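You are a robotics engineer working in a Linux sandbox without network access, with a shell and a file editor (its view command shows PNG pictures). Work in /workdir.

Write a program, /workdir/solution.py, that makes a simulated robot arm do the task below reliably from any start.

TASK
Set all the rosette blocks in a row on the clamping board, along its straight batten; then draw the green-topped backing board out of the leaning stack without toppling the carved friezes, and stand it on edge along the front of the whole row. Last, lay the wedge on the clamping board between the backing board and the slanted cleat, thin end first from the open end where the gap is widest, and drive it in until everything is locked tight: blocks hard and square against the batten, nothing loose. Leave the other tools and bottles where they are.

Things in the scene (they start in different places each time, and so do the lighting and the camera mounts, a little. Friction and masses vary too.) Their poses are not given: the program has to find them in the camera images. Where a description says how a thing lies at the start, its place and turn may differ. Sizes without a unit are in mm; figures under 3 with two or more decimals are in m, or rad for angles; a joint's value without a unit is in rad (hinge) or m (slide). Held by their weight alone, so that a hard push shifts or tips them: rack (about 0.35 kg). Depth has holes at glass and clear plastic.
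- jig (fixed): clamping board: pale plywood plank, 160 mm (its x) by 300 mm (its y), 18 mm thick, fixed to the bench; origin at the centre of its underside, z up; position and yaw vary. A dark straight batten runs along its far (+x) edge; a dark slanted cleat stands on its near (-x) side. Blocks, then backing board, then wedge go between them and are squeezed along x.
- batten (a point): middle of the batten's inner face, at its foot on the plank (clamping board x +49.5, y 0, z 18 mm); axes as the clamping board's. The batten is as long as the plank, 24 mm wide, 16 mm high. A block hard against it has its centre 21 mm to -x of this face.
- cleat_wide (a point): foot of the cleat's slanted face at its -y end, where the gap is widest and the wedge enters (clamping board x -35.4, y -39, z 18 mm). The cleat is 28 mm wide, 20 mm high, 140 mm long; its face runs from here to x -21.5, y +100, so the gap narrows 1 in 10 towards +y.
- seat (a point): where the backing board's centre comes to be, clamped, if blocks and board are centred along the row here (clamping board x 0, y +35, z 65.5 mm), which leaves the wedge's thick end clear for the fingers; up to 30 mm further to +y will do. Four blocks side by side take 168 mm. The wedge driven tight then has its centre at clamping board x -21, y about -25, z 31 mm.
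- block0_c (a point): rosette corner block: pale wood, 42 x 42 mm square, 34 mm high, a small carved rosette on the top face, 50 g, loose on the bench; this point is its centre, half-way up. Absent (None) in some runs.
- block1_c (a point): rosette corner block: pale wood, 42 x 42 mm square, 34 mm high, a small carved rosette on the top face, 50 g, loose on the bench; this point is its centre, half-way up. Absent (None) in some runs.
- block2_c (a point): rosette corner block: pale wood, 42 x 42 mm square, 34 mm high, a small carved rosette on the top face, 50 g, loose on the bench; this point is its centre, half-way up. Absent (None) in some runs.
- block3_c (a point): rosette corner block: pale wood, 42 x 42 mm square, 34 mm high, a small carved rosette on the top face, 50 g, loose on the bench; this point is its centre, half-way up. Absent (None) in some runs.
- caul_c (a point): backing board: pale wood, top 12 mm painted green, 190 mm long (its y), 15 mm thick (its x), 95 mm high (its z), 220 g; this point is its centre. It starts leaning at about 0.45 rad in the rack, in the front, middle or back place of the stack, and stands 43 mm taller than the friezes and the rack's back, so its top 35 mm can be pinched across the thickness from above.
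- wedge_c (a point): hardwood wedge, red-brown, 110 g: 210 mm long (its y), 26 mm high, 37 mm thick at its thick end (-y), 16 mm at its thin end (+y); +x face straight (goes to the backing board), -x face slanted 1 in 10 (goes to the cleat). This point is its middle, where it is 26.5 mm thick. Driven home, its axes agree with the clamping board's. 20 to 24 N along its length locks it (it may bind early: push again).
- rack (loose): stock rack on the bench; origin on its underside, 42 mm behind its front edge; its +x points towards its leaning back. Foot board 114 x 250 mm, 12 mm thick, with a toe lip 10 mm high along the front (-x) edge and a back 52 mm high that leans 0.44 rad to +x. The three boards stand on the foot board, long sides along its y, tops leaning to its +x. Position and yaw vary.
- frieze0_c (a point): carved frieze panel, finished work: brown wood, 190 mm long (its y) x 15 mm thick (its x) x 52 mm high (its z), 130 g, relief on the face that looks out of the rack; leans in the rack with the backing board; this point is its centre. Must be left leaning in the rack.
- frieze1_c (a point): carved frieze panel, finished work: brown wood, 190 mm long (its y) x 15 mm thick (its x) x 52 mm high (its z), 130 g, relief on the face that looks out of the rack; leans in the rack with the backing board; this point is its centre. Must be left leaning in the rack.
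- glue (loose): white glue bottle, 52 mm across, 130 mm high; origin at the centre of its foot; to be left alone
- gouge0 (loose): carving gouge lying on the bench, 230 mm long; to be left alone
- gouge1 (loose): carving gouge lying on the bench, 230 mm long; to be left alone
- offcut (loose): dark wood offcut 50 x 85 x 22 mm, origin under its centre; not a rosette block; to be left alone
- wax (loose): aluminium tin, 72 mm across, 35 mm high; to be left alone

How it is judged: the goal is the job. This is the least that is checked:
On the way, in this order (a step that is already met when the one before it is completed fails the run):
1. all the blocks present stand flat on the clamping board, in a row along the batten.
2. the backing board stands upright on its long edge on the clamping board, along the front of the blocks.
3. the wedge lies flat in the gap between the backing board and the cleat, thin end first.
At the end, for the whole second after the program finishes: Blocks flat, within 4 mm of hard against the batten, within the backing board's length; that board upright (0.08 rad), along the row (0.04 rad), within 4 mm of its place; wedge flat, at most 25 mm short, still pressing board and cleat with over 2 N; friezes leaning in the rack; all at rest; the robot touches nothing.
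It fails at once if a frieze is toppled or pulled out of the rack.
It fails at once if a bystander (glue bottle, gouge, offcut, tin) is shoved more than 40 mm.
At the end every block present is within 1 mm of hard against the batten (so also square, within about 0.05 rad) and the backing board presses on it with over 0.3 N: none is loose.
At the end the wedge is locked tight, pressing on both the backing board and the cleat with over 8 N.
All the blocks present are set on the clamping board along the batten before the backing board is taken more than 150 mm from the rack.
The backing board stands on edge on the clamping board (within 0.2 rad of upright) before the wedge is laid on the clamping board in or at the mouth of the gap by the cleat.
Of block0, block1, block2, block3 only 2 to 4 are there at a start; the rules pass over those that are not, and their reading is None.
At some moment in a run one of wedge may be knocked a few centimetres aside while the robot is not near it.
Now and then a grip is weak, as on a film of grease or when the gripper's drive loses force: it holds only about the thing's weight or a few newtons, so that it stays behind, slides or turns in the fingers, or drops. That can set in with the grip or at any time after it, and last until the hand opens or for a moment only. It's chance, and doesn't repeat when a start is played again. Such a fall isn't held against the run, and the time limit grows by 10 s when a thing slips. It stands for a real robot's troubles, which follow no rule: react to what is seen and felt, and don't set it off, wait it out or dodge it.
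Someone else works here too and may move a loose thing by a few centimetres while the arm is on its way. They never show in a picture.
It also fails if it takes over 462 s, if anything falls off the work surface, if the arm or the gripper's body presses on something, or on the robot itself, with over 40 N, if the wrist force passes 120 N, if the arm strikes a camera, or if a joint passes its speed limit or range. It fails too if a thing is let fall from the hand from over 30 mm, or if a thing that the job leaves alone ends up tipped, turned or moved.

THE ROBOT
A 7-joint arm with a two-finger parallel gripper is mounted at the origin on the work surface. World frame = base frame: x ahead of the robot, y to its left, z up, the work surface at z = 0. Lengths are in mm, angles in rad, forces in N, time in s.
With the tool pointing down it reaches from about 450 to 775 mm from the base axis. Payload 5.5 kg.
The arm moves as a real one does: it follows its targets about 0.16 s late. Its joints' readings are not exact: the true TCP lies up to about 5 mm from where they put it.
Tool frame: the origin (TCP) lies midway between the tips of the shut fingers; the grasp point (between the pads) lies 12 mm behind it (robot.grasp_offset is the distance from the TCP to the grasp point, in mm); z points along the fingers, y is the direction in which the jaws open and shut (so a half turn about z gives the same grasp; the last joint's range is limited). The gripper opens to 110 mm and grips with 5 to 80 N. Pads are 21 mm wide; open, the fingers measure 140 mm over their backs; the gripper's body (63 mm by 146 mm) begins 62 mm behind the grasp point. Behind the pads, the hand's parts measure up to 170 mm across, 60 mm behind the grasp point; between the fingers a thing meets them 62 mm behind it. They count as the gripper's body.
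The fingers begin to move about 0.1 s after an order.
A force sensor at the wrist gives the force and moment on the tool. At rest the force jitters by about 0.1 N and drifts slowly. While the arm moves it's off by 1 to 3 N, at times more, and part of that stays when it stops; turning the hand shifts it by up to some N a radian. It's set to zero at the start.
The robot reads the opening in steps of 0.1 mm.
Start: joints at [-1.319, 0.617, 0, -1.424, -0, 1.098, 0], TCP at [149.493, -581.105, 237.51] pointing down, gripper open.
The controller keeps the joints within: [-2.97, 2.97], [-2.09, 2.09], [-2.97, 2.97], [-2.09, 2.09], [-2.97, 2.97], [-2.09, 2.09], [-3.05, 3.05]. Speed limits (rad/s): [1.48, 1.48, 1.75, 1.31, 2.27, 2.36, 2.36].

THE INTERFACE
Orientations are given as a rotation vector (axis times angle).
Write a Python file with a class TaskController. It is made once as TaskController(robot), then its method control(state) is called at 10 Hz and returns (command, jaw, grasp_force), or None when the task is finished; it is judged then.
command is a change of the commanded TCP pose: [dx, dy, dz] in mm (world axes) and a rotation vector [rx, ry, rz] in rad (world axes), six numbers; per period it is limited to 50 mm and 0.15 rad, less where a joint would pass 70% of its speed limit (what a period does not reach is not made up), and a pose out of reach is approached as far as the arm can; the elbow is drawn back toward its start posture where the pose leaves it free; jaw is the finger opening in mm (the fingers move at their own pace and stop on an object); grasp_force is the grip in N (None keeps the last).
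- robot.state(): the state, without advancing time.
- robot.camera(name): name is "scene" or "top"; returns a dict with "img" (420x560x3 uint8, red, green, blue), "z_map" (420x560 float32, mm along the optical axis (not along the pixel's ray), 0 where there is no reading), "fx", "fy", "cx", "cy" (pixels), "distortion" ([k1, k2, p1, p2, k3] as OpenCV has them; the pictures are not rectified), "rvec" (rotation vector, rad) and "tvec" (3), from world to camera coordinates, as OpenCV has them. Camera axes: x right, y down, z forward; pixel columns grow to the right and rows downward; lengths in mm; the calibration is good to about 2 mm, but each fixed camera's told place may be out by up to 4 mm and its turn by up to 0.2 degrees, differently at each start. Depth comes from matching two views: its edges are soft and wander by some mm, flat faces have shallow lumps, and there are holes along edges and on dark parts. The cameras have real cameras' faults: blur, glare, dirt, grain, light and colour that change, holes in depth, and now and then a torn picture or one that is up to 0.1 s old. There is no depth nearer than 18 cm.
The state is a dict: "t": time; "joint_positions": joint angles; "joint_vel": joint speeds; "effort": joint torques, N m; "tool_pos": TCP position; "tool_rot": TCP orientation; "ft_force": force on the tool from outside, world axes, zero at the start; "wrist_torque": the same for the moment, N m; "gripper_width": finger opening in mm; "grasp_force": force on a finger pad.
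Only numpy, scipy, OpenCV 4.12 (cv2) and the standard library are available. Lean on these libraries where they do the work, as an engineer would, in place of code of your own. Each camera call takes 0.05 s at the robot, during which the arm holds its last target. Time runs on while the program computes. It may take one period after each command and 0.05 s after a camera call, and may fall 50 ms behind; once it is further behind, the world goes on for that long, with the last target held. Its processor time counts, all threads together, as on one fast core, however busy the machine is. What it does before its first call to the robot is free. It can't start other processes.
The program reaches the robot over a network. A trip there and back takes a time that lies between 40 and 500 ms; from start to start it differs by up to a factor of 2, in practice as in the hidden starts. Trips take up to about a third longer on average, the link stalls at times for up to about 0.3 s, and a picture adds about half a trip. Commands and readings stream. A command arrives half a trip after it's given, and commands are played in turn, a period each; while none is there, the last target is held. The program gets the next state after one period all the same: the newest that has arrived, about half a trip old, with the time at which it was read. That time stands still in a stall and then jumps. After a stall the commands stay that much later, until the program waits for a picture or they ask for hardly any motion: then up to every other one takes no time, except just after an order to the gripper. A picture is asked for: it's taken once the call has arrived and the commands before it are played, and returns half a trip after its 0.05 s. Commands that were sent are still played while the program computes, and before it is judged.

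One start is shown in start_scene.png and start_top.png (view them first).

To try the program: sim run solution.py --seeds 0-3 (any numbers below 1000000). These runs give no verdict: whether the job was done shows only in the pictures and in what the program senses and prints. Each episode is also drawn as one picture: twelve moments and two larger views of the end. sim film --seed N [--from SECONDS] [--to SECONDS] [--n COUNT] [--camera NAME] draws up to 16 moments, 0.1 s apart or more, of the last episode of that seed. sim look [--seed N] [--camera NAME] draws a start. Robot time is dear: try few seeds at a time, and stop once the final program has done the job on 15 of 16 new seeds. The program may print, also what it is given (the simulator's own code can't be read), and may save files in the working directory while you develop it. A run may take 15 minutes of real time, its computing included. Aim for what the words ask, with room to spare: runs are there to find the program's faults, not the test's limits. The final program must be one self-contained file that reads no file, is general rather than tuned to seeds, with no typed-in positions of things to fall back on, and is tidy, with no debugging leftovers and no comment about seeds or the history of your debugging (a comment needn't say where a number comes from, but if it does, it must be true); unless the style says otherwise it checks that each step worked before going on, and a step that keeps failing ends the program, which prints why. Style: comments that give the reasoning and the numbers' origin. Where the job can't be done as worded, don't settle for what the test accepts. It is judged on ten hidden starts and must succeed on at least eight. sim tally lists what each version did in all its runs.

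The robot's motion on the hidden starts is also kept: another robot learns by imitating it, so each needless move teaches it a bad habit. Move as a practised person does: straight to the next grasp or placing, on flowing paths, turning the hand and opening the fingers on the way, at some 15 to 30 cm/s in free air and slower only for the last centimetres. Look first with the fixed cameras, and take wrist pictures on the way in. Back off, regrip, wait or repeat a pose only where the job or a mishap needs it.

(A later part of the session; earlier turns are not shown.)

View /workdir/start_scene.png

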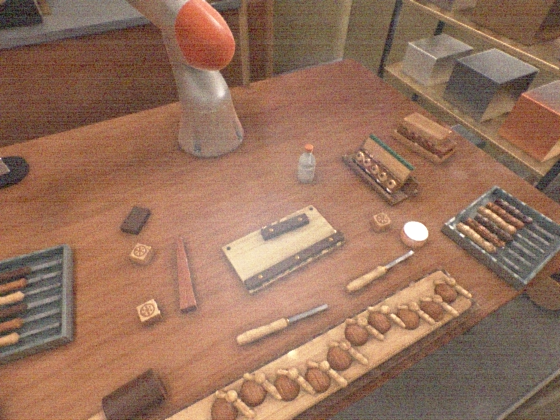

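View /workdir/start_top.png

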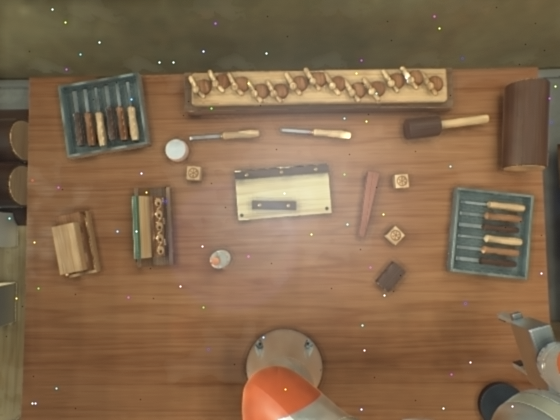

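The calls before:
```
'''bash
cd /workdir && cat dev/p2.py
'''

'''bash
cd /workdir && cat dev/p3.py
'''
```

```text


# ------------------------------------------------------------------ motion

PERIOD = 0.1
FAST, NEAR, SLOW = 280.0, 110.0, 30.0  # mm/s: in free air, close to things, into contact
SPEED_UP, BRAKE = 700.0, 500.0         # mm/s^2
TURN_LENGTH = 230.0                    # a radian of turn counts as this much path
# The arm's links, which agree with the joint angles and the TCP given for the start.
SHOULDER, UPPER_ARM, FOREARM, WRIST_TO_TCP = 360.0, 420.0, 400.0, 284.0
JOINT_SPEEDS = np.array([1.48, 1.48, 1.31, 2.27, 2.36, 2.36])  # limits of joints 1, 2 and 4 to 7


class Mishap(Exception):
    """A step did not work; the job looks again and carries on from what it finds."""


def coordinates(pose):
    """A tool pose as x, y, z, yaw and two tilts from pointing down.

    Joint 7 is at its middle when the tool's x points at the base, so the yaw is taken
    within half a turn of that: a blend of two such yaws stays in the joint's range.
    """
    yaw, about_y, about_x = Rotation.from_matrix(pose.R).as_euler("ZYX")
    middle = np.arctan2(pose.p[1], pose.p[0]) + np.pi
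    return np.r_[pose.p, middle + wrap(yaw - middle), about_y, wrap(about_x - np.pi)]


def tool_pose(w):
    return Pose(w[:3], rot(w[3], w[4], np.pi + w[5]))


def posture(w):
    """Joints 1, 2, 4, 5, 6 and 7 with the elbow up, and the shoulder-to-wrist distance, for rows of coordinates."""
    tool = Rotation.from_euler("ZYX", w[:, 3:] + [0, 0, np.pi])
    wrist = w[:, :3] - WRIST_TO_TCP * tool.apply(UP) - SHOULDER * UP
    span = np.linalg.norm(wrist, axis=1)
    q1 = np.arctan2(wrist[:, 1], wrist[:, 0])
    q4 = np.arccos(np.clip((span ** 2 - UPPER_ARM ** 2 - FOREARM ** 2) / (2 * UPPER_ARM * FOREARM), -1, 1))
    q2 = np.arccos(wrist[:, 2] / span) - np.arcsin(FOREARM * np.sin(q4) / span)
    forearm = Rotation.from_euler("ZY", np.c_[q1, q2 + q4])
    return np.c_[q1, q2, q4, (forearm.inv() * tool).as_euler("ZYZ")], span


def reachable(*poses):
    """Keeps clear of the ends of joint 4 (wrist 412 to 820 mm from the shoulder), of joints 6
    and 7, and of a straight wrist."""
    joints, span = posture(np.array([coordinates(pose) for pose in poses]))
    q5, q6, q7 = np.abs(joints[:, 3:]).T
    return bool(np.all((span > 428) & (span < 795) & (q5 < 1.3) & (q6 > 0.35) & (q6 < 1.95) & (q7 < 2.7)))


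def timed_path(corners, speeds, blends):
    """Coordinates, one row per period, along a polyline whose corners are rounded."""
    scale = np.r_[1, 1, 1, [TURN_LENGTH] * 3]
    corners = np.array(corners) * scale
    points, limits = [corners[0]], [speeds[0]]

    def add(curve, length, speed_in, speed_out):
        for u in np.linspace(0, 1, int(length) + 3)[1:]:
            if np.linalg.norm(curve(u) - points[-1]) > 1e-3:
                points.append(curve(u))
                limits.append(speed_in if u <= 0.5 else speed_out)

    for i, speed in enumerate(speeds):
        corner, start = corners[i + 1], points[-1]
        after = corners[min(i + 2, len(speeds))]
        # A corner is rounded over at most half of each leg that meets in it.
        enter, leave = (corner + (end - corner) * min(0.5, blends[i] / (np.linalg.norm(end - corner) + 1e-9))
                        for end in (corners[i], after))
        add(lambda u: start + u * (enter - start), np.linalg.norm(enter - start), speed, speed)
        add(lambda u: (1 - u) ** 2 * enter + 2 * u * (1 - u) * corner + u * u * leave,
            np.linalg.norm(leave - enter), speed, speeds[min(i + 1, len(speeds) - 1)])
    if len(points) < 3:
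        return corners[-1:] / scale
    points, speed = np.array(points), np.array(limits, float)
    steps = np.diff(points, axis=0)
    length = np.linalg.norm(steps, axis=1)
    bend = np.linalg.norm(np.diff(steps / length[:, None], axis=0), axis=1) / ((length[1:] + length[:-1]) / 2)
    speed[1:-1] = np.minimum(speed[1:-1], np.sqrt(1.3 * SPEED_UP / (bend + 1e-9)))
    # The controller drops motion past 70 % of a joint's speed limit, so plan for 55 %.
    rates = np.abs(wrap(np.diff(posture(points / scale)[0], axis=0))) / length[:, None]
    speed[1:] = np.minimum(speed[1:], (0.55 * JOINT_SPEEDS / (rates + 1e-9)).min(1))
    speed[0] = speed[-1] = 0
    for i in range(len(length)):
        speed[i + 1] = min(speed[i + 1], np.sqrt(speed[i] ** 2 + 2 * SPEED_UP * length[i]))
    for i in reversed(range(len(length))):
        speed[i] = min(speed[i], np.sqrt(speed[i + 1] ** 2 + 2 * BRAKE * length[i]))
    times = np.r_[0, np.cumsum(2 * length / (speed[1:] + speed[:-1]))]
    ticks = np.linspace(0, times[-1], int(times[-1] / PERIOD) + 2)[1:]
    return np.array([np.interp(ticks, times, column) for column in points.T]).T / scale


class Arm:
    """Keeps the commanded pose. Its motions are generators that yield once per period."""

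    BUMP = 45.0  # N: more than a lightly gripped thing passes on as it is set down

    def __init__(self, state):
        self.state = state
        self.target = self.sent = coordinates(self.measured())
        self.jaw, self.grip = state["gripper_width"], 15.0
        self.sightings = []  # (where the joints put the TCP, how far from there it was seen)

    def measured(self):
        return Pose(self.state["tool_pos"], Rotation.from_rotvec(self.state["tool_rot"]).as_matrix())

    def offset(self, p):
        """Camera position minus robot position near p; it varies slowly over the bench."""
        if not self.sightings:
            return np.zeros(3)
        places, offsets = np.moveaxis(np.array(self.sightings), 1, 0)
        weights = 1 / (60.0 ** 2 + ((places - p) ** 2).sum(1)) ** 2
        return weights @ offsets / weights.sum()

    @property
    def pose(self):
        return tool_pose(self.target).moved(self.offset(self.target[:3]))

    @property
    def force(self):
        return np.array(self.state["ft_force"])

    def hold(self, periods):
        for _ in range(periods):
            yield

    def move(self, *legs, width=None, opening=None, grip=None):
        """Follows legs of (pose, speed, blend radius).

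        The fingers go to `opening` once clear of the start, and ease to `grip` for the last second.
        Raises Mishap on a bump, or if the fingers close well past the load's `width`.
        """
        corners = [self.target] + [coordinates(leg[0].moved(-self.offset(leg[0].p))) for leg in legs]
        path = timed_path(corners, [leg[1] for leg in legs], [leg[2] for leg in legs])
        free = self.force
        for i, point in enumerate(path):
            if np.linalg.norm(self.force - free) > self.BUMP:
                yield from self._retrace(np.vstack([corners[0], path[:i]]))
                raise Mishap("the hand ran into something")
            if width is not None and self.state["gripper_width"] < width - 8:
                for ahead in (0.7, 1.1, 1.25):  # brake along the path
                    self.target = np.array([np.interp(i - 1 + ahead, np.arange(len(path)), c) for c in path.T])
                    yield
                raise Mishap("the load slipped out of the fingers")
            if opening is not None and (np.linalg.norm(point[:3] - corners[0][:3]) > 90 or i >= len(path) - 2):
                self.jaw = opening
            if grip is not None and i >= len(path) - 10:
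                self.grip = grip
            self.target = point
            yield

    def _retrace(self, path):
        """Backs out along the path to some 10 mm before where the arm was stopped."""
        apart = np.linalg.norm(path[:, :3] - self.state["tool_pos"], axis=1)
        clear = np.flatnonzero(apart[:apart.argmin() + 1] > 10)
        for point in timed_path([self.target, path[clear[-1] if len(clear) else 0]], [NEAR], [0]):
            self.target = point
            yield

    def work_fingers(self, opening, force=None):
        """Lets the arm catch up with its target, then gives the fingers time for a short stroke."""
        yield from self.hold(2)
        self.jaw, self.grip = opening, force or self.grip
        yield from self.hold(3)


# ----------------------------------------------------------- what is where

LEAN = 0.46         # of the board in the rack
BOARD_TOP = 100.5   # the middle of its top face there: the 12 mm foot + 95 cos + 7.5 sin of the lean
BLOCK_X = BATTEN_X - 21
SEAT_Y = 36.0       # the middle of the row; the wedge and the cleat bear on y = -39 to 80
PITCH = 45.0        # four blocks with 3 mm between them take 177 of the board's 190 mm
WEDGE_X, WEDGE_HOME = -20.75, -25.0  # its middle when tight
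AGREES = 0.86       # true fits agree in over 0.9 of their pixels, false ones in under 0.8


class Bench:
    """The poses of the things, kept up to date from pictures. None means not found, or in the hand."""

    def __init__(self, view):
        self.view = view
        self.arm_mask = self.rack_mask = np.zeros(view.depth.shape, bool)
        self.backdrop = view.camera.bench_depth  # the depth picture without the arm and the known things
        self.clutter = np.zeros((0, 3))          # what stands on the bench in that picture
        self.blocks, self.block_count = [], 0
        self.board = self.wedge = self.jig = None
        for x, y, yaw in view.search(JIG[0].outline, PLANK_TOP, np.arange(-1.5, 1.55, 0.15), 8, 0.3)[:3]:
            pose, _ = view.fit_depth(JIG, Pose((x, y, 0), rot(yaw)), FLAT)
            pose, agreement = view.fit_flat(JIG, pose)
            if agreement > AGREES:
                self.jig = pose
                break

    def solids(self, without=None):
        things = [(JIG, self.jig), (BOARD, self.board), (WEDGE, self.wedge)] + [(BLOCK, b) for b in self.blocks]
        return [solid for shape, pose in things if pose is not None and pose is not without
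                for solid in placed(shape, pose)]

    def obstacles(self, without=None):
        return np.vstack([self.clutter, outline_points(self.solids(without))])

    def local(self, pose):
        return self.jig.inv() * pose

    def on_jig(self, x, y, z, yaw=0.0):
        return self.jig * Pose((x, y, z), rot(yaw))

    def over_plank(self, p, margin=0.0):
        return JIG[0].distance(self.jig.inv()([p[0], p[1], PLANK_TOP / 2])) < margin

    # ---- how far the job has got

    def slots(self):
        return SEAT_Y + PITCH * (np.arange(self.block_count) - (self.block_count - 1) / 2)

    def seated(self, block):
        """Whether a block stands in a slot of the row, near enough for the wedge to do the rest."""
        at = self.local(block)
        return (at.R[2, 2] > 0.99 and abs(at.p[2] - PLANK_TOP - 17) < 4 and abs(at.p[0] - BLOCK_X) < 4.5
                and abs(wrap(at.yaw, np.pi / 2)) < 0.18 and np.abs(self.slots() - at.p[1]).min() < 8)

    def row(self):
        return np.sort([self.local(b).p[1] for b in self.blocks if self.seated(b)])

    def loose(self):
        return [b for b in self.blocks if not self.seated(b)]

    def board_stands(self):
        at = self.board and self.local(self.board)
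        return bool(at and at.R[2, 2] > 0.995 and -6.5 < at.p[0] < 4 and abs(at.p[1] - SEAT_Y) < 15
                    and abs(wrap(at.yaw, np.pi)) < 0.07)

    def wedge_short(self):
        """How far short of home the wedge is if it lies in the gap, else None."""
        at = self.wedge and self.local(self.wedge)
        if at and at.R[2, 2] > 0.995 and abs(at.yaw) < 0.13 and abs(at.p[0] - WEDGE_X + 3) < 9 and -100 < at.p[1] < 10:
            return WEDGE_HOME - at.p[1]
        return None

    # ---- taking in a picture

    def update(self, view, arm_solids, held):
        """Finds the things in a new picture, except for one of the shape `held`."""
        self.view = view
        tall = (view.height > 220).astype(np.uint8)  # only the arm is higher than the wedge on its end
        tall = cv2.dilate(cv2.erode(tall, np.ones((3, 3), np.uint8)), np.ones((7, 7), np.uint8))
        self.arm_mask = view.cover(arm_solids, 2) | (tall > 0)
        if held is not BOARD:
            self._update_board()
        if held is not WEDGE:
            self._update_wedge()
        self._update_blocks(held is BLOCK)
        if self.block_count >= 2 and self.missing(held):
            self._find_fallen(self.missing(held))
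        self.block_count = max(self.block_count, len(self.blocks) + (held is BLOCK))
        if not self.missing(held):
            self._note_clutter()

    def missing(self, held):
        """The shape of a thing that is neither seen nor held, if there is one."""
        if len(self.blocks) + (held is BLOCK) < max(self.block_count, 2):
            return BLOCK
        if self.board is None and held is not BOARD:
            return BOARD
        return WEDGE if self.wedge is None and held is not WEDGE else None

    def _note_clutter(self):
        view, camera = self.view, self.view.camera
        bare = view.valid & ~self.arm_mask & ~view.cover(self.solids(), 3)
        self.backdrop = np.where(bare, view.depth, self.backdrop)
        # Points on a blurred step in depth hang in mid air.
        firm = cv2.morphologyEx(self.backdrop, cv2.MORPH_GRADIENT, np.ones((3, 3), np.uint8)) < 25
        points = camera.eye + camera.rays[firm] * self.backdrop[firm][:, None]
        radius = np.linalg.norm(points[:, :2], axis=1)
        self.clutter = points[(points[:, 2] > 9) & (radius > 250) & (radius < 900)]

    def _covered(self, shape, pose):
        """The share of a thing that the arm hides."""
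        mask = self.view.cover(placed(shape, pose), 0)
        return self.arm_mask[mask].mean() if mask.any() else 1.0

    def _refit(self, shape, pose):
        """The pose of a thing that lies about where it did, else None. One out of sight keeps its pose."""
        if self._covered(shape, pose) > (0.3 if shape is BLOCK else 0.55):
            return pose
        view, others = self.view, self.solids(pose)
        if pose.R[2, 2] < 0.999:  # it has fallen, or has been turned up after a fall
            found = pose
            for _ in range(2):
                found, agreement = view.fit_depth(shape, found, range(6), others, None, self.arm_mask, self.backdrop)
            near = np.linalg.norm(found.p - pose.p) < 20
            return self.settled(shape, found) if agreement > AGREES and near else None
        if shape is BOARD:  # the edge of its paint misleads a fit by edges
            found, agreement = view.fit_depth(shape, pose, FLAT, others, skip=self.arm_mask)
        else:
            found, agreement = view.fit_flat(shape, pose, others, self.arm_mask)
        return found if agreement > AGREES and np.linalg.norm(found.p - pose.p) < 8 else None

    def _still_seated(self, block):
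        """Among its neighbours a block fits only to some 3 mm, which is worse than it was placed."""
        if not self.seated(block):
            return False
        found, agreement = self.view.fit_depth(BLOCK, block, FLAT, self.solids(block), skip=self.arm_mask)
        shift = block.inv() * found
        return agreement > 0.82 and np.abs(shift.p).max() < 4.5 and abs(shift.yaw) < 0.16

    def _update_blocks(self, holding):
        """Refits the known blocks, then searches the bench and, if one is lost, the plank."""
        blocks = [b if self._still_seated(b) else self._refit(BLOCK, b) for b in self.blocks]
        self.blocks = [b for b in blocks if b is not None]
        for floor, least, wanted in ((0.0, 0.85, 4), (0.0, 0.6, self.block_count), (PLANK_TOP, 0.45, self.block_count)):
            if len(self.blocks) + holding >= wanted:
                continue
            for x, y, yaw in self.view.search(BLOCK[0].outline, floor + 34, np.arange(6) * np.pi / 12, 4, least):
                guess = Pose((x, y, floor + 17), rot(yaw))
                if (len(self.blocks) + holding >= wanted or self.over_plank(guess.p) != (floor > 0)
                        or any(np.linalg.norm(b.p - guess.p) < 30 for b in self.blocks)):
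                    continue
                pose, agreement = self.view.fit_flat(BLOCK, guess, self.solids(), self.arm_mask)
                if agreement > AGREES and self._covered(BLOCK, pose) < 0.15:
                    self.blocks.append(pose)

    def _update_wedge(self):
        """Searches with the wedge's mean outline, then tries the thin end both ways."""
        self.wedge = self.wedge and self._refit(WEDGE, self.wedge)
        if self.wedge:
            return
        strip = box(-13, 13, -105, 105, 0, 1).outline
        for x, y, yaw in self.view.search(strip, 26, np.arange(24) * np.pi / 24, 5, 0.4)[:3]:
            fits = []
            for turn in (0, np.pi):
                pose = Pose((x, y, 13), rot(yaw + turn + 0.05))
                for _ in range(2):
                    pose, agreement = self.view.fit_depth(WEDGE, pose, FLAT, self.solids(), skip=self.arm_mask)
                fits.append((agreement, pose))
            agreement, pose = max(fits, key=lambda fit: fit[0])
            if agreement > 0.95 and self._covered(WEDGE, pose) < 0.4:
                self.wedge = self.view.fit_edges(WEDGE, pose, FLAT, self.solids())
                return

    def _fit_leaning(self, pose):
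        """Fits the part of the leaning board that stands clear of the friezes."""
        stack = self.view.cover(placed([box(-45, 8, -125, 125, -60, 2)], pose), 1)
        return self.view.fit_depth(BOARD, pose, FLAT, axes=np.eye(3), skip=stack | self.arm_mask)

    def _greenness(self, pose):
        """Green over red at the board's top, against the same lower down: that holds in any light."""
        side = np.sign(pose.inv()(self.view.camera.eye)[0]) * 7.5
        paint, wood = (self.view.tint(pose([(side, y, z) for y in range(-80, 81, 8)])) + 1 for z in (43, 22))
        return paint[1] / paint[0] * wood[0] / wood[1]

    def _update_board(self):
        known = self.board
        if known and abs(np.arccos(np.clip(known.R[2, 2], -1, 1)) - LEAN) < 1e-3:
            if self._covered(BOARD, known) < 0.4:
                pose, agreement = self._fit_leaning(known)
                self.board = pose if agreement > AGREES and np.linalg.norm(pose.p - known.p) < 8 else None
        elif known:
            self.board = self._refit(BOARD, known)
        if self.board:
            return
        strip = box(-9, 9, -95, 95, 0, 1).outline
        for x, y, yaw in self.view.search(strip, BOARD_TOP - 2.5, np.arange(24) * np.pi / 24, 5, 0.45)[:3]:
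            fits = [self._fit_leaning(Pose((x, y, BOARD_TOP), rot(yaw + turn, LEAN)) * Pose((0, 0, -47.5)))
                    for turn in (0, np.pi)]
            pose, agreement = self._fit_leaning(max(fits, key=lambda fit: fit[1])[0])
            if agreement > AGREES and self._greenness(pose) > 1.08 and not self.over_plank(pose.p):
                self.board = pose
                self.rack_mask = self.view.cover(placed([box(-30, 45, -110, 110, -45, 48)], pose), 2)
                return

    # ---- a thing that has fallen, and may lie any way

    def _find_fallen(self, shape):
        """Fits the shape, with all six freedoms, to whatever is new in the picture."""
        view, others = self.view, self.solids()
        before = view.expected(others, self.backdrop)
        new = (view.valid & ~self.arm_mask & (view.depth < before - 10) & (view.height > 5)).astype(np.uint8)
        blobs = []
        # The rack looks new once the board is out of it, so it is searched last.
        for mask in (new * ~self.rack_mask, new):
            _, labels, stats, _ = cv2.connectedComponentsWithStats(cv2.morphologyEx(mask, cv2.MORPH_OPEN, np.ones((3, 3))))
            areas = stats[:, cv2.CC_STAT_AREA]
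            blobs += [labels == k for k in np.argsort(-areas) if k and areas[k] > 60][:2]
        for blob in blobs:
            about = (cv2.dilate(blob.astype(np.uint8), np.ones((15, 15))) > 0) & view.valid & ~self.arm_mask
            fits = []
            for pose in self._guesses(shape, view.cloud[blob].astype(float)):
                for free in ((0, 1, 2), range(6), range(6)):
                    pose, agreement = view.fit_depth(shape, pose, free, others, skip=self.arm_mask, backdrop=self.backdrop)
                miss = (view.expected(others + placed(shape, pose), self.backdrop) - view.depth) / (2 + 0.12 * view.step)
                if agreement > AGREES and self._covered(shape, pose) < 0.3 and pose(shape[0].corners)[:, 2].min() > -6:
                    fits.append((np.log1p(miss[about] ** 2).mean(), pose))
            if fits:
                pose = self.settled(shape, min(fits, key=lambda fit: fit[0])[1])
                flipped = pose * Pose(R=rot(0, np.pi))
                if shape is BLOCK:
                    self.blocks.append(pose if self._rosette_on_top(pose) else flipped)
                elif shape is BOARD:
                    self.board = max(pose, flipped, key=self._greenness)
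                else:
                    self.wedge = pose
                return

    def _guesses(self, shape, points):
        """Starting poses for a shape that is seen as these points."""
        middle = points.mean(0)
        if shape is BLOCK:
            middle = np.r_[middle[:2], np.percentile(points[:, 2], 85) - 19]
            return [Pose(middle, rot(yaw) @ lying) for yaw in np.arange(3) * np.pi / 6
                    for lying in (np.eye(3), rot(0, np.pi / 2), rot(0, 0, np.pi / 2))]
        along, _, normal = np.linalg.svd(points - middle, full_matrices=False)[2]
        if shape is BOARD:
            normal = normal * np.sign(normal @ (self.view.camera.eye - middle))
            return [Pose(middle - 7.5 * normal, np.c_[normal, along, np.cross(normal, along)])]
        guesses = []
        for y in (along, -along):  # placed by the thick end, as the thin one may be behind the board
            x = np.cross(y, UP if abs(y[2]) < 0.9 else self.view.camera.eye - middle)
            x /= np.linalg.norm(x)
            shift = np.percentile((points - middle) @ y, 1) + 105
            flat = Pose(middle + shift * y - 9 * np.cross(x, y), np.c_[x, y, np.cross(x, y)])
            guesses += [flat, flat * Pose(R=rot(0, np.pi / 2) @ rot(0.05))]
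        return guesses

    def settled(self, shape, pose):
        """Takes the fit's noise out of a thing that lies on a face on the bench or the plank."""
        axis = np.abs(pose.R[2]).argmax()
        upward = pose.R[:, axis] * np.sign(pose.R[2, axis])
        level = Pose(pose.p, Rotation.align_vectors(UP, upward)[0].as_matrix() @ pose.R)
        gap = level(shape[0].corners)[:, 2].min() - PLANK_TOP * self.over_plank(pose.p)
        tilt_noise = 4 / np.linalg.norm(shape[0].corners[0]) if shape is BLOCK else 0.08
        return level.moved(-gap * UP) if abs(gap) < 3.5 and upward[2] > np.cos(tilt_noise) else pose

    def _rosette_on_top(self, block):
        """Whether the rosette is on the block's +z face: it darkens the middle of the face it is on."""
        if abs(block.R[2, 2]) > 0.7:
            return block.R[2, 2] > 0
        side = np.sign(block.inv()(self.view.camera.eye)[2])
        middle = [(x, y, 17 * side) for x in range(-10, 11, 4) for y in range(-10, 11, 4)]
        corners = [(x, y, 17 * side) for x in (-16, 16) for y in (-16, 16)]
        carved = self.view.tint(block(middle))[1] < 0.96 * self.view.tint(block(corners))[1]
        return carved == (side > 0)
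```

```text


# ----------------------------------------------------------------- the job

BLOCK_TIPS = 21.0   # fingertips above a block's foot: 5 mm over the batten, 13 mm on the block
BOARD_PINCH = 22.0  # of the 35 mm that stand clear of the friezes
WEDGE_TIPS = 6.0    # fingertips above the wedge's underside
WEDGE_LAID = 60.0   # it is let go this far short of home, where the gap leaves it 3 mm a side
LIGHT, FIRM = 12.0, 45.0  # grips: for blocks and for setting down; for carrying board and wedge
LOCK = 33.0         # the push on the wedge; 20 to 24 N locks it
TRIES = 4           # a step that has failed this often ends the program

DOWN = rot(0, 0, np.pi)
Grasp = namedtuple("Grasp", "tool width cost")     # tool: its pose in the thing's frame
Load = namedtuple("Load", "shape in_tool width")   # in_tool: the thing's pose in the tool frame

BLOCK_GRASPS = [Grasp(Pose((0, 0, BLOCK_TIPS - 17), rot(k * np.pi / 2) @ DOWN), 42.0, 0.0) for k in range(4)]
# The hand may lean along the board or the wedge where only that brings it within reach.
BOARD_GRASPS = [Grasp(Pose((0, 0, 47.5 - BOARD_PINCH), rot(turn, lean) @ DOWN), 15.0, 8 * abs(lean))
                for turn in (np.pi / 2, -np.pi / 2) for lean in (0, 0.1, -0.1, 0.2, -0.2, 0.4, -0.4, 0.8, -0.8)]
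# The wedge cannot droop if held near its centre of mass (y = -14). The jaws lie square to
# its centre line, which runs at 1 in 20 to the straight face.
WEDGE_GRASPS = [Grasp(Pose((0.05 * y, y, WEDGE_TIPS - 13 + 10 * abs(lean)), rot(turn - 0.05, lean) @ DOWN),
                      27.0 - 0.1 * y, 8 * abs(lean) - y / 40)
                for y in (-22, -40, -60, -85) for turn in (np.pi / 2, -np.pi / 2) for lean in (0, -0.2, 0.2)]


def steep(tool):
    """Whether the tool points down to within about 50 degrees."""
    return tool.R[2, 2] < -0.64


def working_grasps(shape):
    return BLOCK_GRASPS if shape is BLOCK else BOARD_GRASPS if shape is BOARD else WEDGE_GRASPS


def fallen_over(shape, thing):
    return not any(steep(thing * grasp.tool) for grasp in working_grasps(shape))


def turning_grasps(shape, thing, leans=(0.78, 0.72, 0.85)):
    """Grasps on two upright faces, the hand leaning 45 degrees, for a quarter turn about the jaws' axis.

    A block is turned towards rosette up. A board lying flat, or the wedge on its side, is
    stood on its end, where the faces that it was lying on can be pinched.
    """
    size = np.array([27.5, 210, 26]) if shape is WEDGE else np.ptp(shape[0].corners, axis=0)
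    top = np.abs(thing.R[2]).argmax()
    up, grasps = np.eye(3)[top] * np.sign(thing.R[2, top]), []
    # The lower corners of the leaning pads hang 7.5 mm below the TCP.
    middle = max(11 - size[top] / 2, 0) * up
    for axis in {0, 1} - {top} if shape is BLOCK else {0} if top == 1 else {2}:
        for jaws in (np.eye(3)[axis], -np.eye(3)[axis]):
            for next_up in (np.cross(jaws, up), np.cross(up, jaws)):
                if next_up[2] < 0 or (shape is WEDGE and next_up[1] < 0):
                    continue
                for lean in leans:
                    z = -np.cos(lean) * up - np.sin(lean) * next_up
                    grasps.append(Grasp(Pose(middle, np.c_[np.cross(jaws, z), jaws, z]), size[axis], 5 * abs(lean - 0.78)))
    return grasps


class Job:
    """The steps of the job, each a generator that yields once per period."""

    def __init__(self, robot, arm):
        self.robot, self.arm = robot, arm
        self.camera = self.bench = self.load = None
        self.turning = self.done = False

    def run(self):
        """Does whichever step is due, until the job is done or one step has failed too often."""
        if not self.survey():
            return
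        failures, starts = Counter(), Counter()
        while not self.done:
            step = self.next_step()
            name = step.__name__.replace("_", " ")
            starts[name] += 1
            if failures[name] >= TRIES or starts[name] > 3 * TRIES:
                print(f"Giving up: the step '{name}' keeps failing.")
                return
            try:
                yield from step()
            except Mishap as mishap:
                failures[name] += 1
                print(f"{self.arm.state['t']:.1f} s, {name}: {mishap}")
                yield from self.recover()

    @property
    def held(self):
        return self.load and self.load.shape

    def next_step(self):
        bench = self.bench
        if self.load:
            if self.turning:
                return self.turn_over
            return self.set_block if self.held is BLOCK else self.stand_board if self.held is BOARD else self.lay_wedge
        if bench.missing(None):
            return self.look_for_things
        if not bench.board_stands():
            return self.take_block if bench.loose() else self.draw_board
        return self.take_wedge if bench.wedge_short() is None else self.drive_wedge

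    # ---- looking

    def survey(self):
        """Finds everything before the arm moves."""
        for _ in range(TRIES):
            shot = self.robot.camera("scene")
            self.camera = Camera(shot)
            self.bench = Bench(View(self.camera, shot))
            if self.bench.jig:
                self.bench.update(self.bench.view, placed(hand(self.arm.jaw), self.arm.pose), None)
                if not self.bench.missing(None):
                    return True
        print("Giving up: the clamping board, two blocks, the backing board and the wedge were not all seen.")
        return False

    def look(self):
        """Takes a picture with the arm at rest, and updates the hand's offset and the things."""
        arm = self.arm
        yield from arm.hold(3)  # the arm trails its target by 0.16 s
        for _ in range(2):      # a second picture if the first is torn
            view = View(self.camera, self.robot.camera("scene"))
            arm.state = self.robot.state()
            told = arm.measured()
            tool = told.moved(arm.offset(told.p))
            for _ in range(2):
                tool, agreement = view.fit_depth(HOUSING, tool, (0, 1, 2), skip=view.cover(placed(WRIST, tool), 0),
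                                                 backdrop=self.bench.backdrop)
            if agreement > 0.75 and np.linalg.norm(tool.p - told.p) < 18:
                arm.sightings.append((told.p, tool.p - told.p))
                break
        if np.linalg.norm(told.p - arm.target[:3]) > 4 and np.abs(arm.state["joint_vel"]).max() < 0.01:
            arm.target = arm.sent = coordinates(told)  # the controller cut a command short
        tool = told.moved(arm.offset(told.p))
        in_hand = placed(self.held, tool * self.load.in_tool) if self.load else []
        self.bench.update(view, placed(hand(arm.state["gripper_width"]), tool) + in_hand, self.held)

    def look_for_things(self):
        """Draws the hand up and back, out of the camera's way, and looks."""
        here = coordinates(self.arm.pose)
        bearing = np.arctan2(here[1], here[0])
        aside = bearing - 0.4 * np.sign(bearing)
        away = tool_pose(np.r_[450 * np.cos(aside), 450 * np.sin(aside), 250, here[3] + aside - bearing, 0, 0])
        yield from self.arm.move(*self.transit(away))
        yield from self.look()
        lost = self.bench.missing(None)
        if lost:
            raise Mishap(f"{'a block' if lost is BLOCK else 'the board' if lost is BOARD else 'the wedge'} cannot be found")

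    def recover(self):
        """After a mishap: keeps hold of a load that is still there, and sees how things lie now."""
        arm = self.arm
        yield from arm.hold(5)
        if self.load and arm.state["gripper_width"] < self.load.width - 8:
            self.load, self.turning = None, False
        if not self.load:
            arm.jaw = max(arm.jaw, arm.state["gripper_width"] + 12)
        yield from self.look()

    def load_as_seen(self, free):
        """Looks at the load; returns its pose in the tool frame as fitted along the `free` tool axes."""
        yield from self.look()
        load, tool, bench = self.load, self.arm.pose, self.bench
        opening = self.arm.state["gripper_width"]
        if opening < load.width - 8:
            raise Mishap("the load slipped out of the fingers")
        skip = bench.view.cover(placed(hand(opening), tool), 2)
        pads = Pose((0, 0, -8))
        for swing in (0, 0.15, -0.15, 0.3, -0.3, 0.5, -0.5, 0.7, -0.7):  # it may have turned between the pads
            pose = tool * pads * Pose(R=rot(0, swing)) * pads.inv() * load.in_tool
            for _ in range(2):
                pose, agreement = bench.view.fit_depth(load.shape, pose, free, bench.solids(), tool.R, skip, bench.backdrop)
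            if agreement > AGREES:
                return tool.inv() * pose
        raise Mishap("the load is not where it should be in the hand")

    # ---- planning

    def transit(self, goal, start=None):
        """Legs that rise, cross and come down on the goal, no higher than the things on the way need."""
        start = start or self.arm.pose
        bodies = [prism.corners for prism in hand(max(62, self.arm.jaw))]
        if self.load:
            bodies.append(self.load.in_tool(self.held[0].corners))
        obstacles = self.bench.obstacles()
        obstacles = obstacles[obstacles[:, 2] > 25]
        height = 0.0
        for w in np.linspace(coordinates(start), coordinates(goal), 14):
            near = obstacles[np.abs(obstacles[:, :2] - w[:2]).max(1) < 330]
            plan = ((near - w[:3]) @ rot(w[3]))[:, :2]
            for corners in bodies:
                # Margins of 22 mm to the sides and 16 mm below allow for the rounded corners of the path.
                corners = corners @ rot(0, w[4], np.pi + w[5]).T
                under = np.all((plan > corners[:, :2].min(0) - 22) & (plan < corners[:, :2].max(0) + 22), 1)
                height = max(height, near[under, 2].max(initial=25) + 16 - corners[:, 2].min())
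        legs = [(Pose(np.r_[end.p[:2], height], end.R), FAST, 80) for end in (start, goal) if height > end.p[2] + 5]
        return legs + [(goal, FAST, 20)]

    def viewpoint(self, grasp, opening, shape, pose, lift):
        """The pose nearest above the grasp from which the hand leaves the thing in the camera's sight."""
        points = outline_points(placed(shape, pose))[::3]
        points = np.vstack([points + margin for margin in 6 * np.r_[np.eye(3)[:2], -np.eye(3)[:2]]])
        shifts = [np.zeros(3)] + [r * rot(a)[:, 0] for r in (20, 40, 60) for a in np.arange(8) * np.pi / 4]
        options = sorted(((shift, lift + more) for shift in shifts for more in (0, 20, 40)),
                         key=lambda option: np.linalg.norm(option[0]) + option[1])
        solids, best = hand(opening), (np.inf, grasp * Pose((0, 0, -lift)))
        for shift, height in options:
            hover = (grasp * Pose((0, 0, -height))).moved(shift)
            hidden = self.camera.hidden(points, placed(solids, hover)).mean()
            if hidden < best[0] and reachable(hover):
                best = (hidden, hover)
                if hidden < (0.04 if shape is BLOCK else 0.12):  # a long thing need not be wholly seen
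                    break
        return best[1]

    def room(self, tool, opening, obstacles):
        """The least distance, up to 15 mm, between the obstacles and the hand on its way in to this pose."""
        tips = tool([(x, y, 0) for x in (-10.5, 10.5) for y in (-opening / 2 - 15, opening / 2 + 15)])
        if any(tip[2] < 1.5 + PLANK_TOP * self.bench.over_plank(tip) for tip in tips):
            return -15.0
        points = tool.inv()(obstacles)
        points = points[np.abs(points[:, :2]).max(1) < 110]
        room = 15.0
        # Fingers, body and wrist: half their extent in x, their span in |y|, and where they end in z.
        for x, y0, y1, z in ((10.5, opening / 2, opening / 2 + 15, 3), (32, -85, 85, -68), (85, -85, 85, -185)):
            near = np.abs(points[points[:, 2] < z, :2])
            apart = np.maximum(near[:, 0] - x, np.maximum(y0 - near[:, 1], near[:, 1] - y1))
            room = min(room, np.sort(np.r_[apart, 15, 15, 15])[2])  # the third nearest, as one may be a stray
        return room

    def across_row(self, places, tool_in_thing):
        """The tool's poses for those of a thing's places that leave the jaws across the row."""
        tools = [place * tool_in_thing for place in places]
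        return [tool for tool in tools if abs(self.bench.local(tool).R[0, 1]) > 0.7]

    def best_grasp(self, thing, grasps, places=None):
        """Picks a grasp by the room it has, then by least turning to it and on to one of the `places`.

        Returns the tool's pose, the opening, the width gripped and the room; None if none will do.
        """
        obstacles = self.bench.obstacles(without=thing)
        obstacles = obstacles[np.linalg.norm(obstacles - thing.p, axis=1) < 350]
        best = (np.inf, None)
        for grasp in sorted(grasps, key=lambda g: g.cost):
            tool = thing * grasp.tool
            if grasp.cost > best[0] or not steep(tool) or not reachable(tool, tool * Pose((0, 0, -70))):
                continue
            yaw = coordinates(tool)[3]
            ends = [end for end in self.across_row(places, grasp.tool) if reachable(end)] if places else [tool]
            turning = abs(yaw - self.arm.target[3]) + min((abs(coordinates(end)[3] - yaw) for end in ends), default=np.inf)
            for gap in (10, 7, 4):  # between each pad and the thing
                opening = min(grasp.width + 2 * gap, 110)
                room = min(self.room(tool, opening, obstacles), gap)
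                cost = grasp.cost + turning + 0.15 * (10 - room) + max(4 - room, 0)
                if cost < best[0] and room > -5:
                    best = (cost, (tool, opening, grasp.width, room))
        return best[1]

    def put_pose(self, places):
        """The tool pose that puts the load at one of the places with the least turn."""
        return min(self.across_row(places, self.load.in_tool.inv()),
                   key=lambda tool: 10 * (not reachable(tool)) + abs(coordinates(tool)[3] - self.arm.target[3]))

    def next_grasp(self, shape, thing):
        """A grasp that takes the thing to its place or, if it has fallen over, one that turns it up."""
        if fallen_over(shape, thing):
            return self.best_grasp(thing, turning_grasps(shape, thing))
        places = (self.block_places(SEAT_Y) if shape is BLOCK else self.board_places() if shape is BOARD
                  else [self.wedge_place(WEDGE_LAID)])
        return self.best_grasp(thing, working_grasps(shape), places)

    def pick(self, shape, find, force):
        """Goes above a thing, looks at it once more in case it was moved, and grips it.

        `find` gives the thing's latest pose, or None if another step has become due.
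        Returns the pose at which it was gripped, or None.
        """
        def plan():
            choice = self.next_grasp(shape, thing)
            if choice is None and fallen_over(shape, thing):
                # A leaning hand cannot reach it as it lies, so an upright one swings it round first.
                choice = self.best_grasp(thing, turning_grasps(shape, thing, leans=(0,)))
            if choice is None:
                raise Mishap("there is no grasp within reach that has room for the hand")
            return choice

        arm, thing = self.arm, find()
        for lift in (52, 92, 132):
            grasp, opening, _, _ = plan()
            yield from arm.move(*self.transit(self.viewpoint(grasp, opening, shape, thing, lift)), opening=opening)
            yield from self.look()
            before, thing = thing, None if self.bench.missing(None) else find()
            if thing is None:
                return None
            grasp, arm.jaw, width, _ = plan()
            ahead = arm.pose.inv() * grasp
            if thing is not before and np.linalg.norm(ahead.p[:2]) < 120 and ahead.R[2, 2] > 0.95:
                break  # it was seen afresh, and the hand can go straight in from here
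        else:
            raise Mishap("it cannot be seen with the hand above it")
        # The hand is in line with the grasp before the fingertips are level with the thing.
        yield from arm.move((grasp * Pose((0, 0, -max(46, ahead.p[2] - 30))), FAST, 25),
                            (grasp * Pose((0, 0, -12)), NEAR, 0), (grasp, 2 * SLOW, 0))
        self.turning = fallen_over(shape, thing)
        yield from arm.work_fingers(0, FIRM if self.turning else force)
        self.load = Load(shape, grasp.inv() * thing, width)
        return thing

    def let_go(self, opening):
        """Opens the fingers and notes where the load should now be; the next picture checks it."""
        yield from self.arm.work_fingers(opening)
        pose, bench = self.arm.pose * self.load.in_tool, self.bench
        pose = bench.settled(self.held, pose)
        if self.held is BLOCK:
            bench.blocks.append(pose)
        elif self.held is BOARD:
            bench.board = pose
        else:
            bench.wedge = pose
        self.load, self.turning = None, False

    # ---- the blocks

    def block_places(self, y):
        """Half a millimetre into the batten, which the light grip gives."""
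        return [self.bench.on_jig(BLOCK_X + 0.5, y, PLANK_TOP + 17, k * np.pi / 2) for k in range(4)]

    def take_block(self):
        bench = self.bench

        def in_the_way():
            return [b for b in bench.loose() if bench.over_plank(b.p, 20)]

        def effort(block):
            # Hemmed-in blocks wait for their neighbours to go; those on the rack's side come last.
            plan = self.next_grasp(BLOCK, block)
            tight = plan is None or plan[3] < 4
            return np.linalg.norm(block.p - self.arm.pose.p) + 500 * tight + 1000 * (bench.local(block).p[1] > SEAT_Y)

        def find():
            return min(in_the_way() or bench.loose(), key=lambda b: np.linalg.norm(b.p - aim), default=None)

        aim = min(in_the_way() or bench.loose(), key=effort).p
        block = yield from self.pick(BLOCK, find, LIGHT)
        bench.blocks = [b for b in bench.blocks if b is not block]

    def next_slot(self):
        """Where along the batten the held block goes, and from which side it comes in.

        Slots are kept free at each end for the blocks still lying on that side,
        so that no block has to be carried over the row.
        """
        bench, row = self.bench, self.bench.row()
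        free = [y for y in bench.slots() if np.all(np.abs(row - y) > PITCH / 2)]
        y = free[min(sum(bench.local(b).p[1] < SEAT_Y for b in bench.loose()), len(free) - 1)]
        below, above = row[row < y].max(initial=-1e3), row[row > y].min(initial=1e3)
        y = (max(y, below + 43.5) + min(y, above - 43.5)) / 2
        return y, int(y - below < 55) - int(above - y < 55)

    def set_block(self):
        arm, width = self.arm, self.load.width
        y, side = self.next_slot()
        put = self.put_pose(self.block_places(y))

        def off(x, y, z):
            return put.moved(self.bench.jig.R @ [x, y, z])

        legs = self.transit(off(-5, 7 * side, 42))
        if not any(np.linalg.norm(place - put.p) < 130 for place, _ in arm.sightings):
            yield from arm.move(*legs, width=width)
            yield from self.look()  # the hand's offset has not been measured here yet
            legs = []
        # It comes down clear of the batten and of its neighbour, then slides in to both.
        yield from arm.move(*legs, (off(-4, 5 * side, 14), NEAR, 4), (off(-3, 3 * side, 3), 2 * SLOW, 3),
                            (put, SLOW, 0), width=width)
        yield from self.let_go(54)

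    # ---- the backing board

    def board_places(self):
        row = self.bench.row()
        middle = (row[0] + row[-1]) / 2 if len(row) == self.bench.block_count else SEAT_Y
        return [self.bench.on_jig(0, middle, PLANK_TOP + 47.5, turn) for turn in (0, np.pi)]

    def draw_board(self):
        bench = self.bench

        def find():
            return None if bench.loose() or bench.board_stands() else bench.board

        if (yield from self.pick(BOARD, find, FIRM)):
            bench.board = None

    def stand_board(self):
        arm, width = self.arm, self.load.width

        def off(x, z):
            return self.put_pose(self.board_places()).moved(self.bench.jig.R @ [x, 0, z])

        board, start, legs = arm.pose * self.load.in_tool, arm.pose, []
        if 0.7 < board.R[2, 2] < 0.97:
            # Out of the stack along its own plane, so that the friezes just settle back.
            # Then it is righted as it rises, which also brings the wrist back in.
            out = start.moved(66 * board.R[:, 2])
            start = Pose(out.p + 25 * UP, rot(board.yaw) @ self.load.in_tool.R.T)
            legs = [(out, 0.8 * NEAR, 8), (start, FAST, 30)]
        yield from arm.move(*legs, *self.transit(off(-7, 52), start), width=width)
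        seen = yield from self.load_as_seen((0, 2, 4))
        slip = self.load.in_tool.inv() * seen
        if abs(slip.p[2]) < 7 and abs(slip.R[1, 2]) < 0.05:
            # Short of a real slip, its height and level are better known from how it stood in the rack.
            seen = self.load.in_tool * Pose((0, slip.p[1], 0))
        self.load = self.load._replace(in_tool=seen)
        # Down the middle of the 14 mm between blocks and cleat, then up to the blocks.
        yield from arm.move((off(-7, 42), NEAR, 5), (off(-6, 14), NEAR, 4), (off(-3, 4), 2 * SLOW, 2),
                            (off(0, 2), SLOW, 1), (off(0, 0.5), SLOW / 2, 0), width=width, grip=LIGHT)
        yield from self.let_go(36)

    # ---- the wedge

    def wedge_place(self, short, lift=0.0):
        """The wedge some way short of home, in the middle of the room that the 1 in 10 gap leaves it."""
        return self.bench.on_jig(WEDGE_X - 0.5 - 0.05 * short, WEDGE_HOME - short, PLANK_TOP + 13 + lift)

    def take_wedge(self):
        bench = self.bench

        def find():
            return bench.wedge if bench.board_stands() and bench.wedge_short() is None else None

        if (yield from self.pick(WEDGE, find, FIRM)):
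            bench.wedge = None

    def lay_wedge(self):
        arm, width = self.arm, self.load.width

        def tool(short, lift):
            return self.wedge_place(short, lift) * self.load.in_tool.inv()

        # Its tapered sides let it swing a little in the flat pads, so it is looked at
        # before its tip goes behind the board.
        yield from arm.move(*self.transit(tool(172, 28)), width=width)
        self.load = self.load._replace(in_tool=(yield from self.load_as_seen((0, 1, 2, 4, 5))))
        yield from arm.move((tool(150, 10), NEAR, 15), (tool(120, 5), NEAR, 10), (tool(WEDGE_LAID + 10, 3), 0.7 * NEAR, 3),
                            (tool(WEDGE_LAID, 1), SLOW, 0), width=width, grip=LIGHT)
        yield from self.let_go(60)

    def drive_wedge(self):
        """Pushes on the thick end with the shut fingers, which leaves the wedge free to find its line."""
        arm, bench = self.arm, self.bench
        ahead, (x, y, _) = bench.jig.R[:, 1], bench.local(bench.wedge)([-5.25, -105, 0])  # middle of the thick end
        turn = np.copysign(np.pi / 2, bench.local(arm.pose).R[1, 0])
        behind = bench.jig * Pose((x, y - 20, PLANK_TOP + WEDGE_TIPS), rot(turn) @ DOWN)
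        if arm.pose.p[2] < behind.p[2] + 15:  # just laid: the open fingers slide back off its end
            yield from arm.move((behind, 1.5 * NEAR, 0))
            yield from arm.work_fingers(0, FIRM)
        else:
            yield from arm.move(*self.transit(behind.moved(30 * UP)), (behind, NEAR, 0), opening=0)
        try:
            yield from self.push_home()
        except Mishap:
            yield from arm.work_fingers(60)
            yield from arm.move((arm.pose.moved(-8 * ahead), 2 * SLOW, 4), (arm.pose.moved(90 * UP - 30 * ahead), FAST, 0))
            raise
        bench.wedge = bench.on_jig(WEDGE_X, WEDGE_HOME - self.pusher_short(), PLANK_TOP + 13)
        yield from arm.move((arm.pose.moved(-12 * ahead), 2 * SLOW, 6), (arm.pose.moved(90 * UP - 70 * ahead), FAST, 0))
        yield from self.look()
        short = bench.wedge_short()
        if bench.missing(None) or bench.loose() or not bench.board_stands() or short is None or short > 12:
            raise Mishap("the wedge went tight, but the clamp does not look right")
        print(f"{bench.block_count} blocks are clamped; the wedge is {abs(short):.1f} mm from its nominal place.")
        self.done = True

    def pusher_short(self):
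        """How far short of home a wedge is whose thick end the fingers touch: half a wedge and half a pad ahead."""
        return WEDGE_HOME - (self.bench.local(self.arm.pose).p[1] + 105 + 10.5)

    def push_home(self):
        """Advances until the wedge pushes back with the locking force, and with none sideways.

        The arm gives 1 mm to about 10 N and the force is felt up to a second late, so the
        pace drops as home comes near: at the last pace, 8 N felt is about 30 N pushed.
        """
        arm, axes = self.arm, self.bench.jig.R

        def advance(along, across):
            if self.pusher_short() < -20:
                raise Mishap("the wedge met no resistance")
            arm.target = arm.target + np.r_[axes @ [across, along, 0], 0, 0, 0]

        # The sensor's bias is read on the first stretch, over which the wedge runs free.
        free, shut_by, push = [], arm.state["t"] + 1.5, 0.0
        while push < 8:
            if arm.state["t"] <= shut_by:
                free.append(arm.force)
            elif arm.state["gripper_width"] > 6:
                raise Mishap("the fingers shut on the wedge, not behind it")
            # Towards the end the wedge rides the cleat, at 1 in 10, and the fingers go with it.
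            short = self.pusher_short()
            step = PERIOD * np.interp(short, (4, 7, 22, 45), (2.5, 7, 9, 30))
            advance(step, step * (0.1 if short < 25 else 0.02))
            yield
            push = (np.median(free, 0) - arm.force) @ axes[:, 1]
        for _ in range(25):
            yield from arm.hold(10)
            side, push, _ = (np.median(free, 0) - arm.force) @ axes
            wanted = LOCK if self.pusher_short() < 3 else 1.4 * LOCK  # where it binds early, it is pushed harder
            if push > wanted - 3 and abs(side) < 4.5:
                return
            # Friction on the fingers can hold the wedge askew, where it jams without clamping, so they give way.
            advance(np.clip((wanted + 3 - push) / 10, 0, 3), -side / 11)
        raise Mishap("the wedge does not go tight")

    # ---- a thing that has fallen over

    def clear(self, place, obstacles):
        """Whether the load would have 25 mm free all round it at this place."""
        return self.held[0].distance(place.inv()(obstacles)).min() > 25

    def turn_over(self):
        """Sets the load down on the nearest clear patch of bench, turned as its grasp was chosen for."""
        arm, load, obstacles = self.arm, self.load, self.bench.obstacles()
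        thing, back = arm.pose * load.in_tool, -load.in_tool.R[2]
        if np.abs(back).max() < 0.95:  # the hand leans between the face that is up and the one that is to be
            back[np.abs(thing.R[2]).argmax()] = 0
        next_up = np.eye(3)[np.abs(back).argmax()] * np.sign(back[np.abs(back).argmax()])
        R = Rotation.align_vectors(UP, thing.R @ next_up)[0].as_matrix() @ thing.R
        height = -(load.shape[0].corners @ R.T)[:, 2].min()
        spots = [np.r_[r * rot(a)[:2, 0], height] for r in (460, 520, 580, 640) for a in np.arange(-0.9, 0.95, 0.1)]
        spots = [p for p in spots if np.linalg.norm(obstacles[:, :2] - p[:2], axis=1).min() > 70]
        options = [Pose(p, rot(k * np.pi / 4) @ R) for p in spots for k in range(8)]

        def effort(place):
            w = coordinates(place * load.in_tool.inv())
            return np.linalg.norm(w[:2] - arm.target[:2]) + 100 * abs(w[3] - arm.target[3])

        for place in sorted(options, key=effort):
            tool = place * load.in_tool.inv()
            if (reachable(tool, tool * Pose((0, 0, -50)), tool.moved(80 * UP)) and self.room(tool, 110, obstacles) > 5
                    and self.clear(place, obstacles) and self.next_grasp(load.shape, place)):
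                break
        else:
            raise Mishap("there is no clear patch to turn it up on")
        yield from arm.move(*self.transit(tool.moved(20 * UP)), width=load.width)
        yield from arm.move((tool.moved(4 * UP), 2 * SLOW, 0), (tool, SLOW / 2, 0), width=load.width, grip=1.5 * LIGHT)
        yield from self.let_go(min(load.width + 20, 110))
        yield from arm.move((tool * Pose((0, 0, -45)), NEAR, 0))


class TaskController:
    def __init__(self, robot):
        self.robot = robot
        self.arm = self.steps = None

    def control(self, state):
        if self.arm is None:
            self.arm = Arm(state)
            self.steps = Job(self.robot, self.arm).run()
        arm = self.arm
        arm.state = state
        try:
            next(self.steps)
        except StopIteration:
            return None
        before, after = tool_pose(arm.sent), tool_pose(arm.target)
        arm.sent = arm.target
        turn = Rotation.from_matrix(after.R @ before.R.T).as_rotvec()
        return np.r_[after.p - before.p, turn], arm.jaw, arm.grip
```

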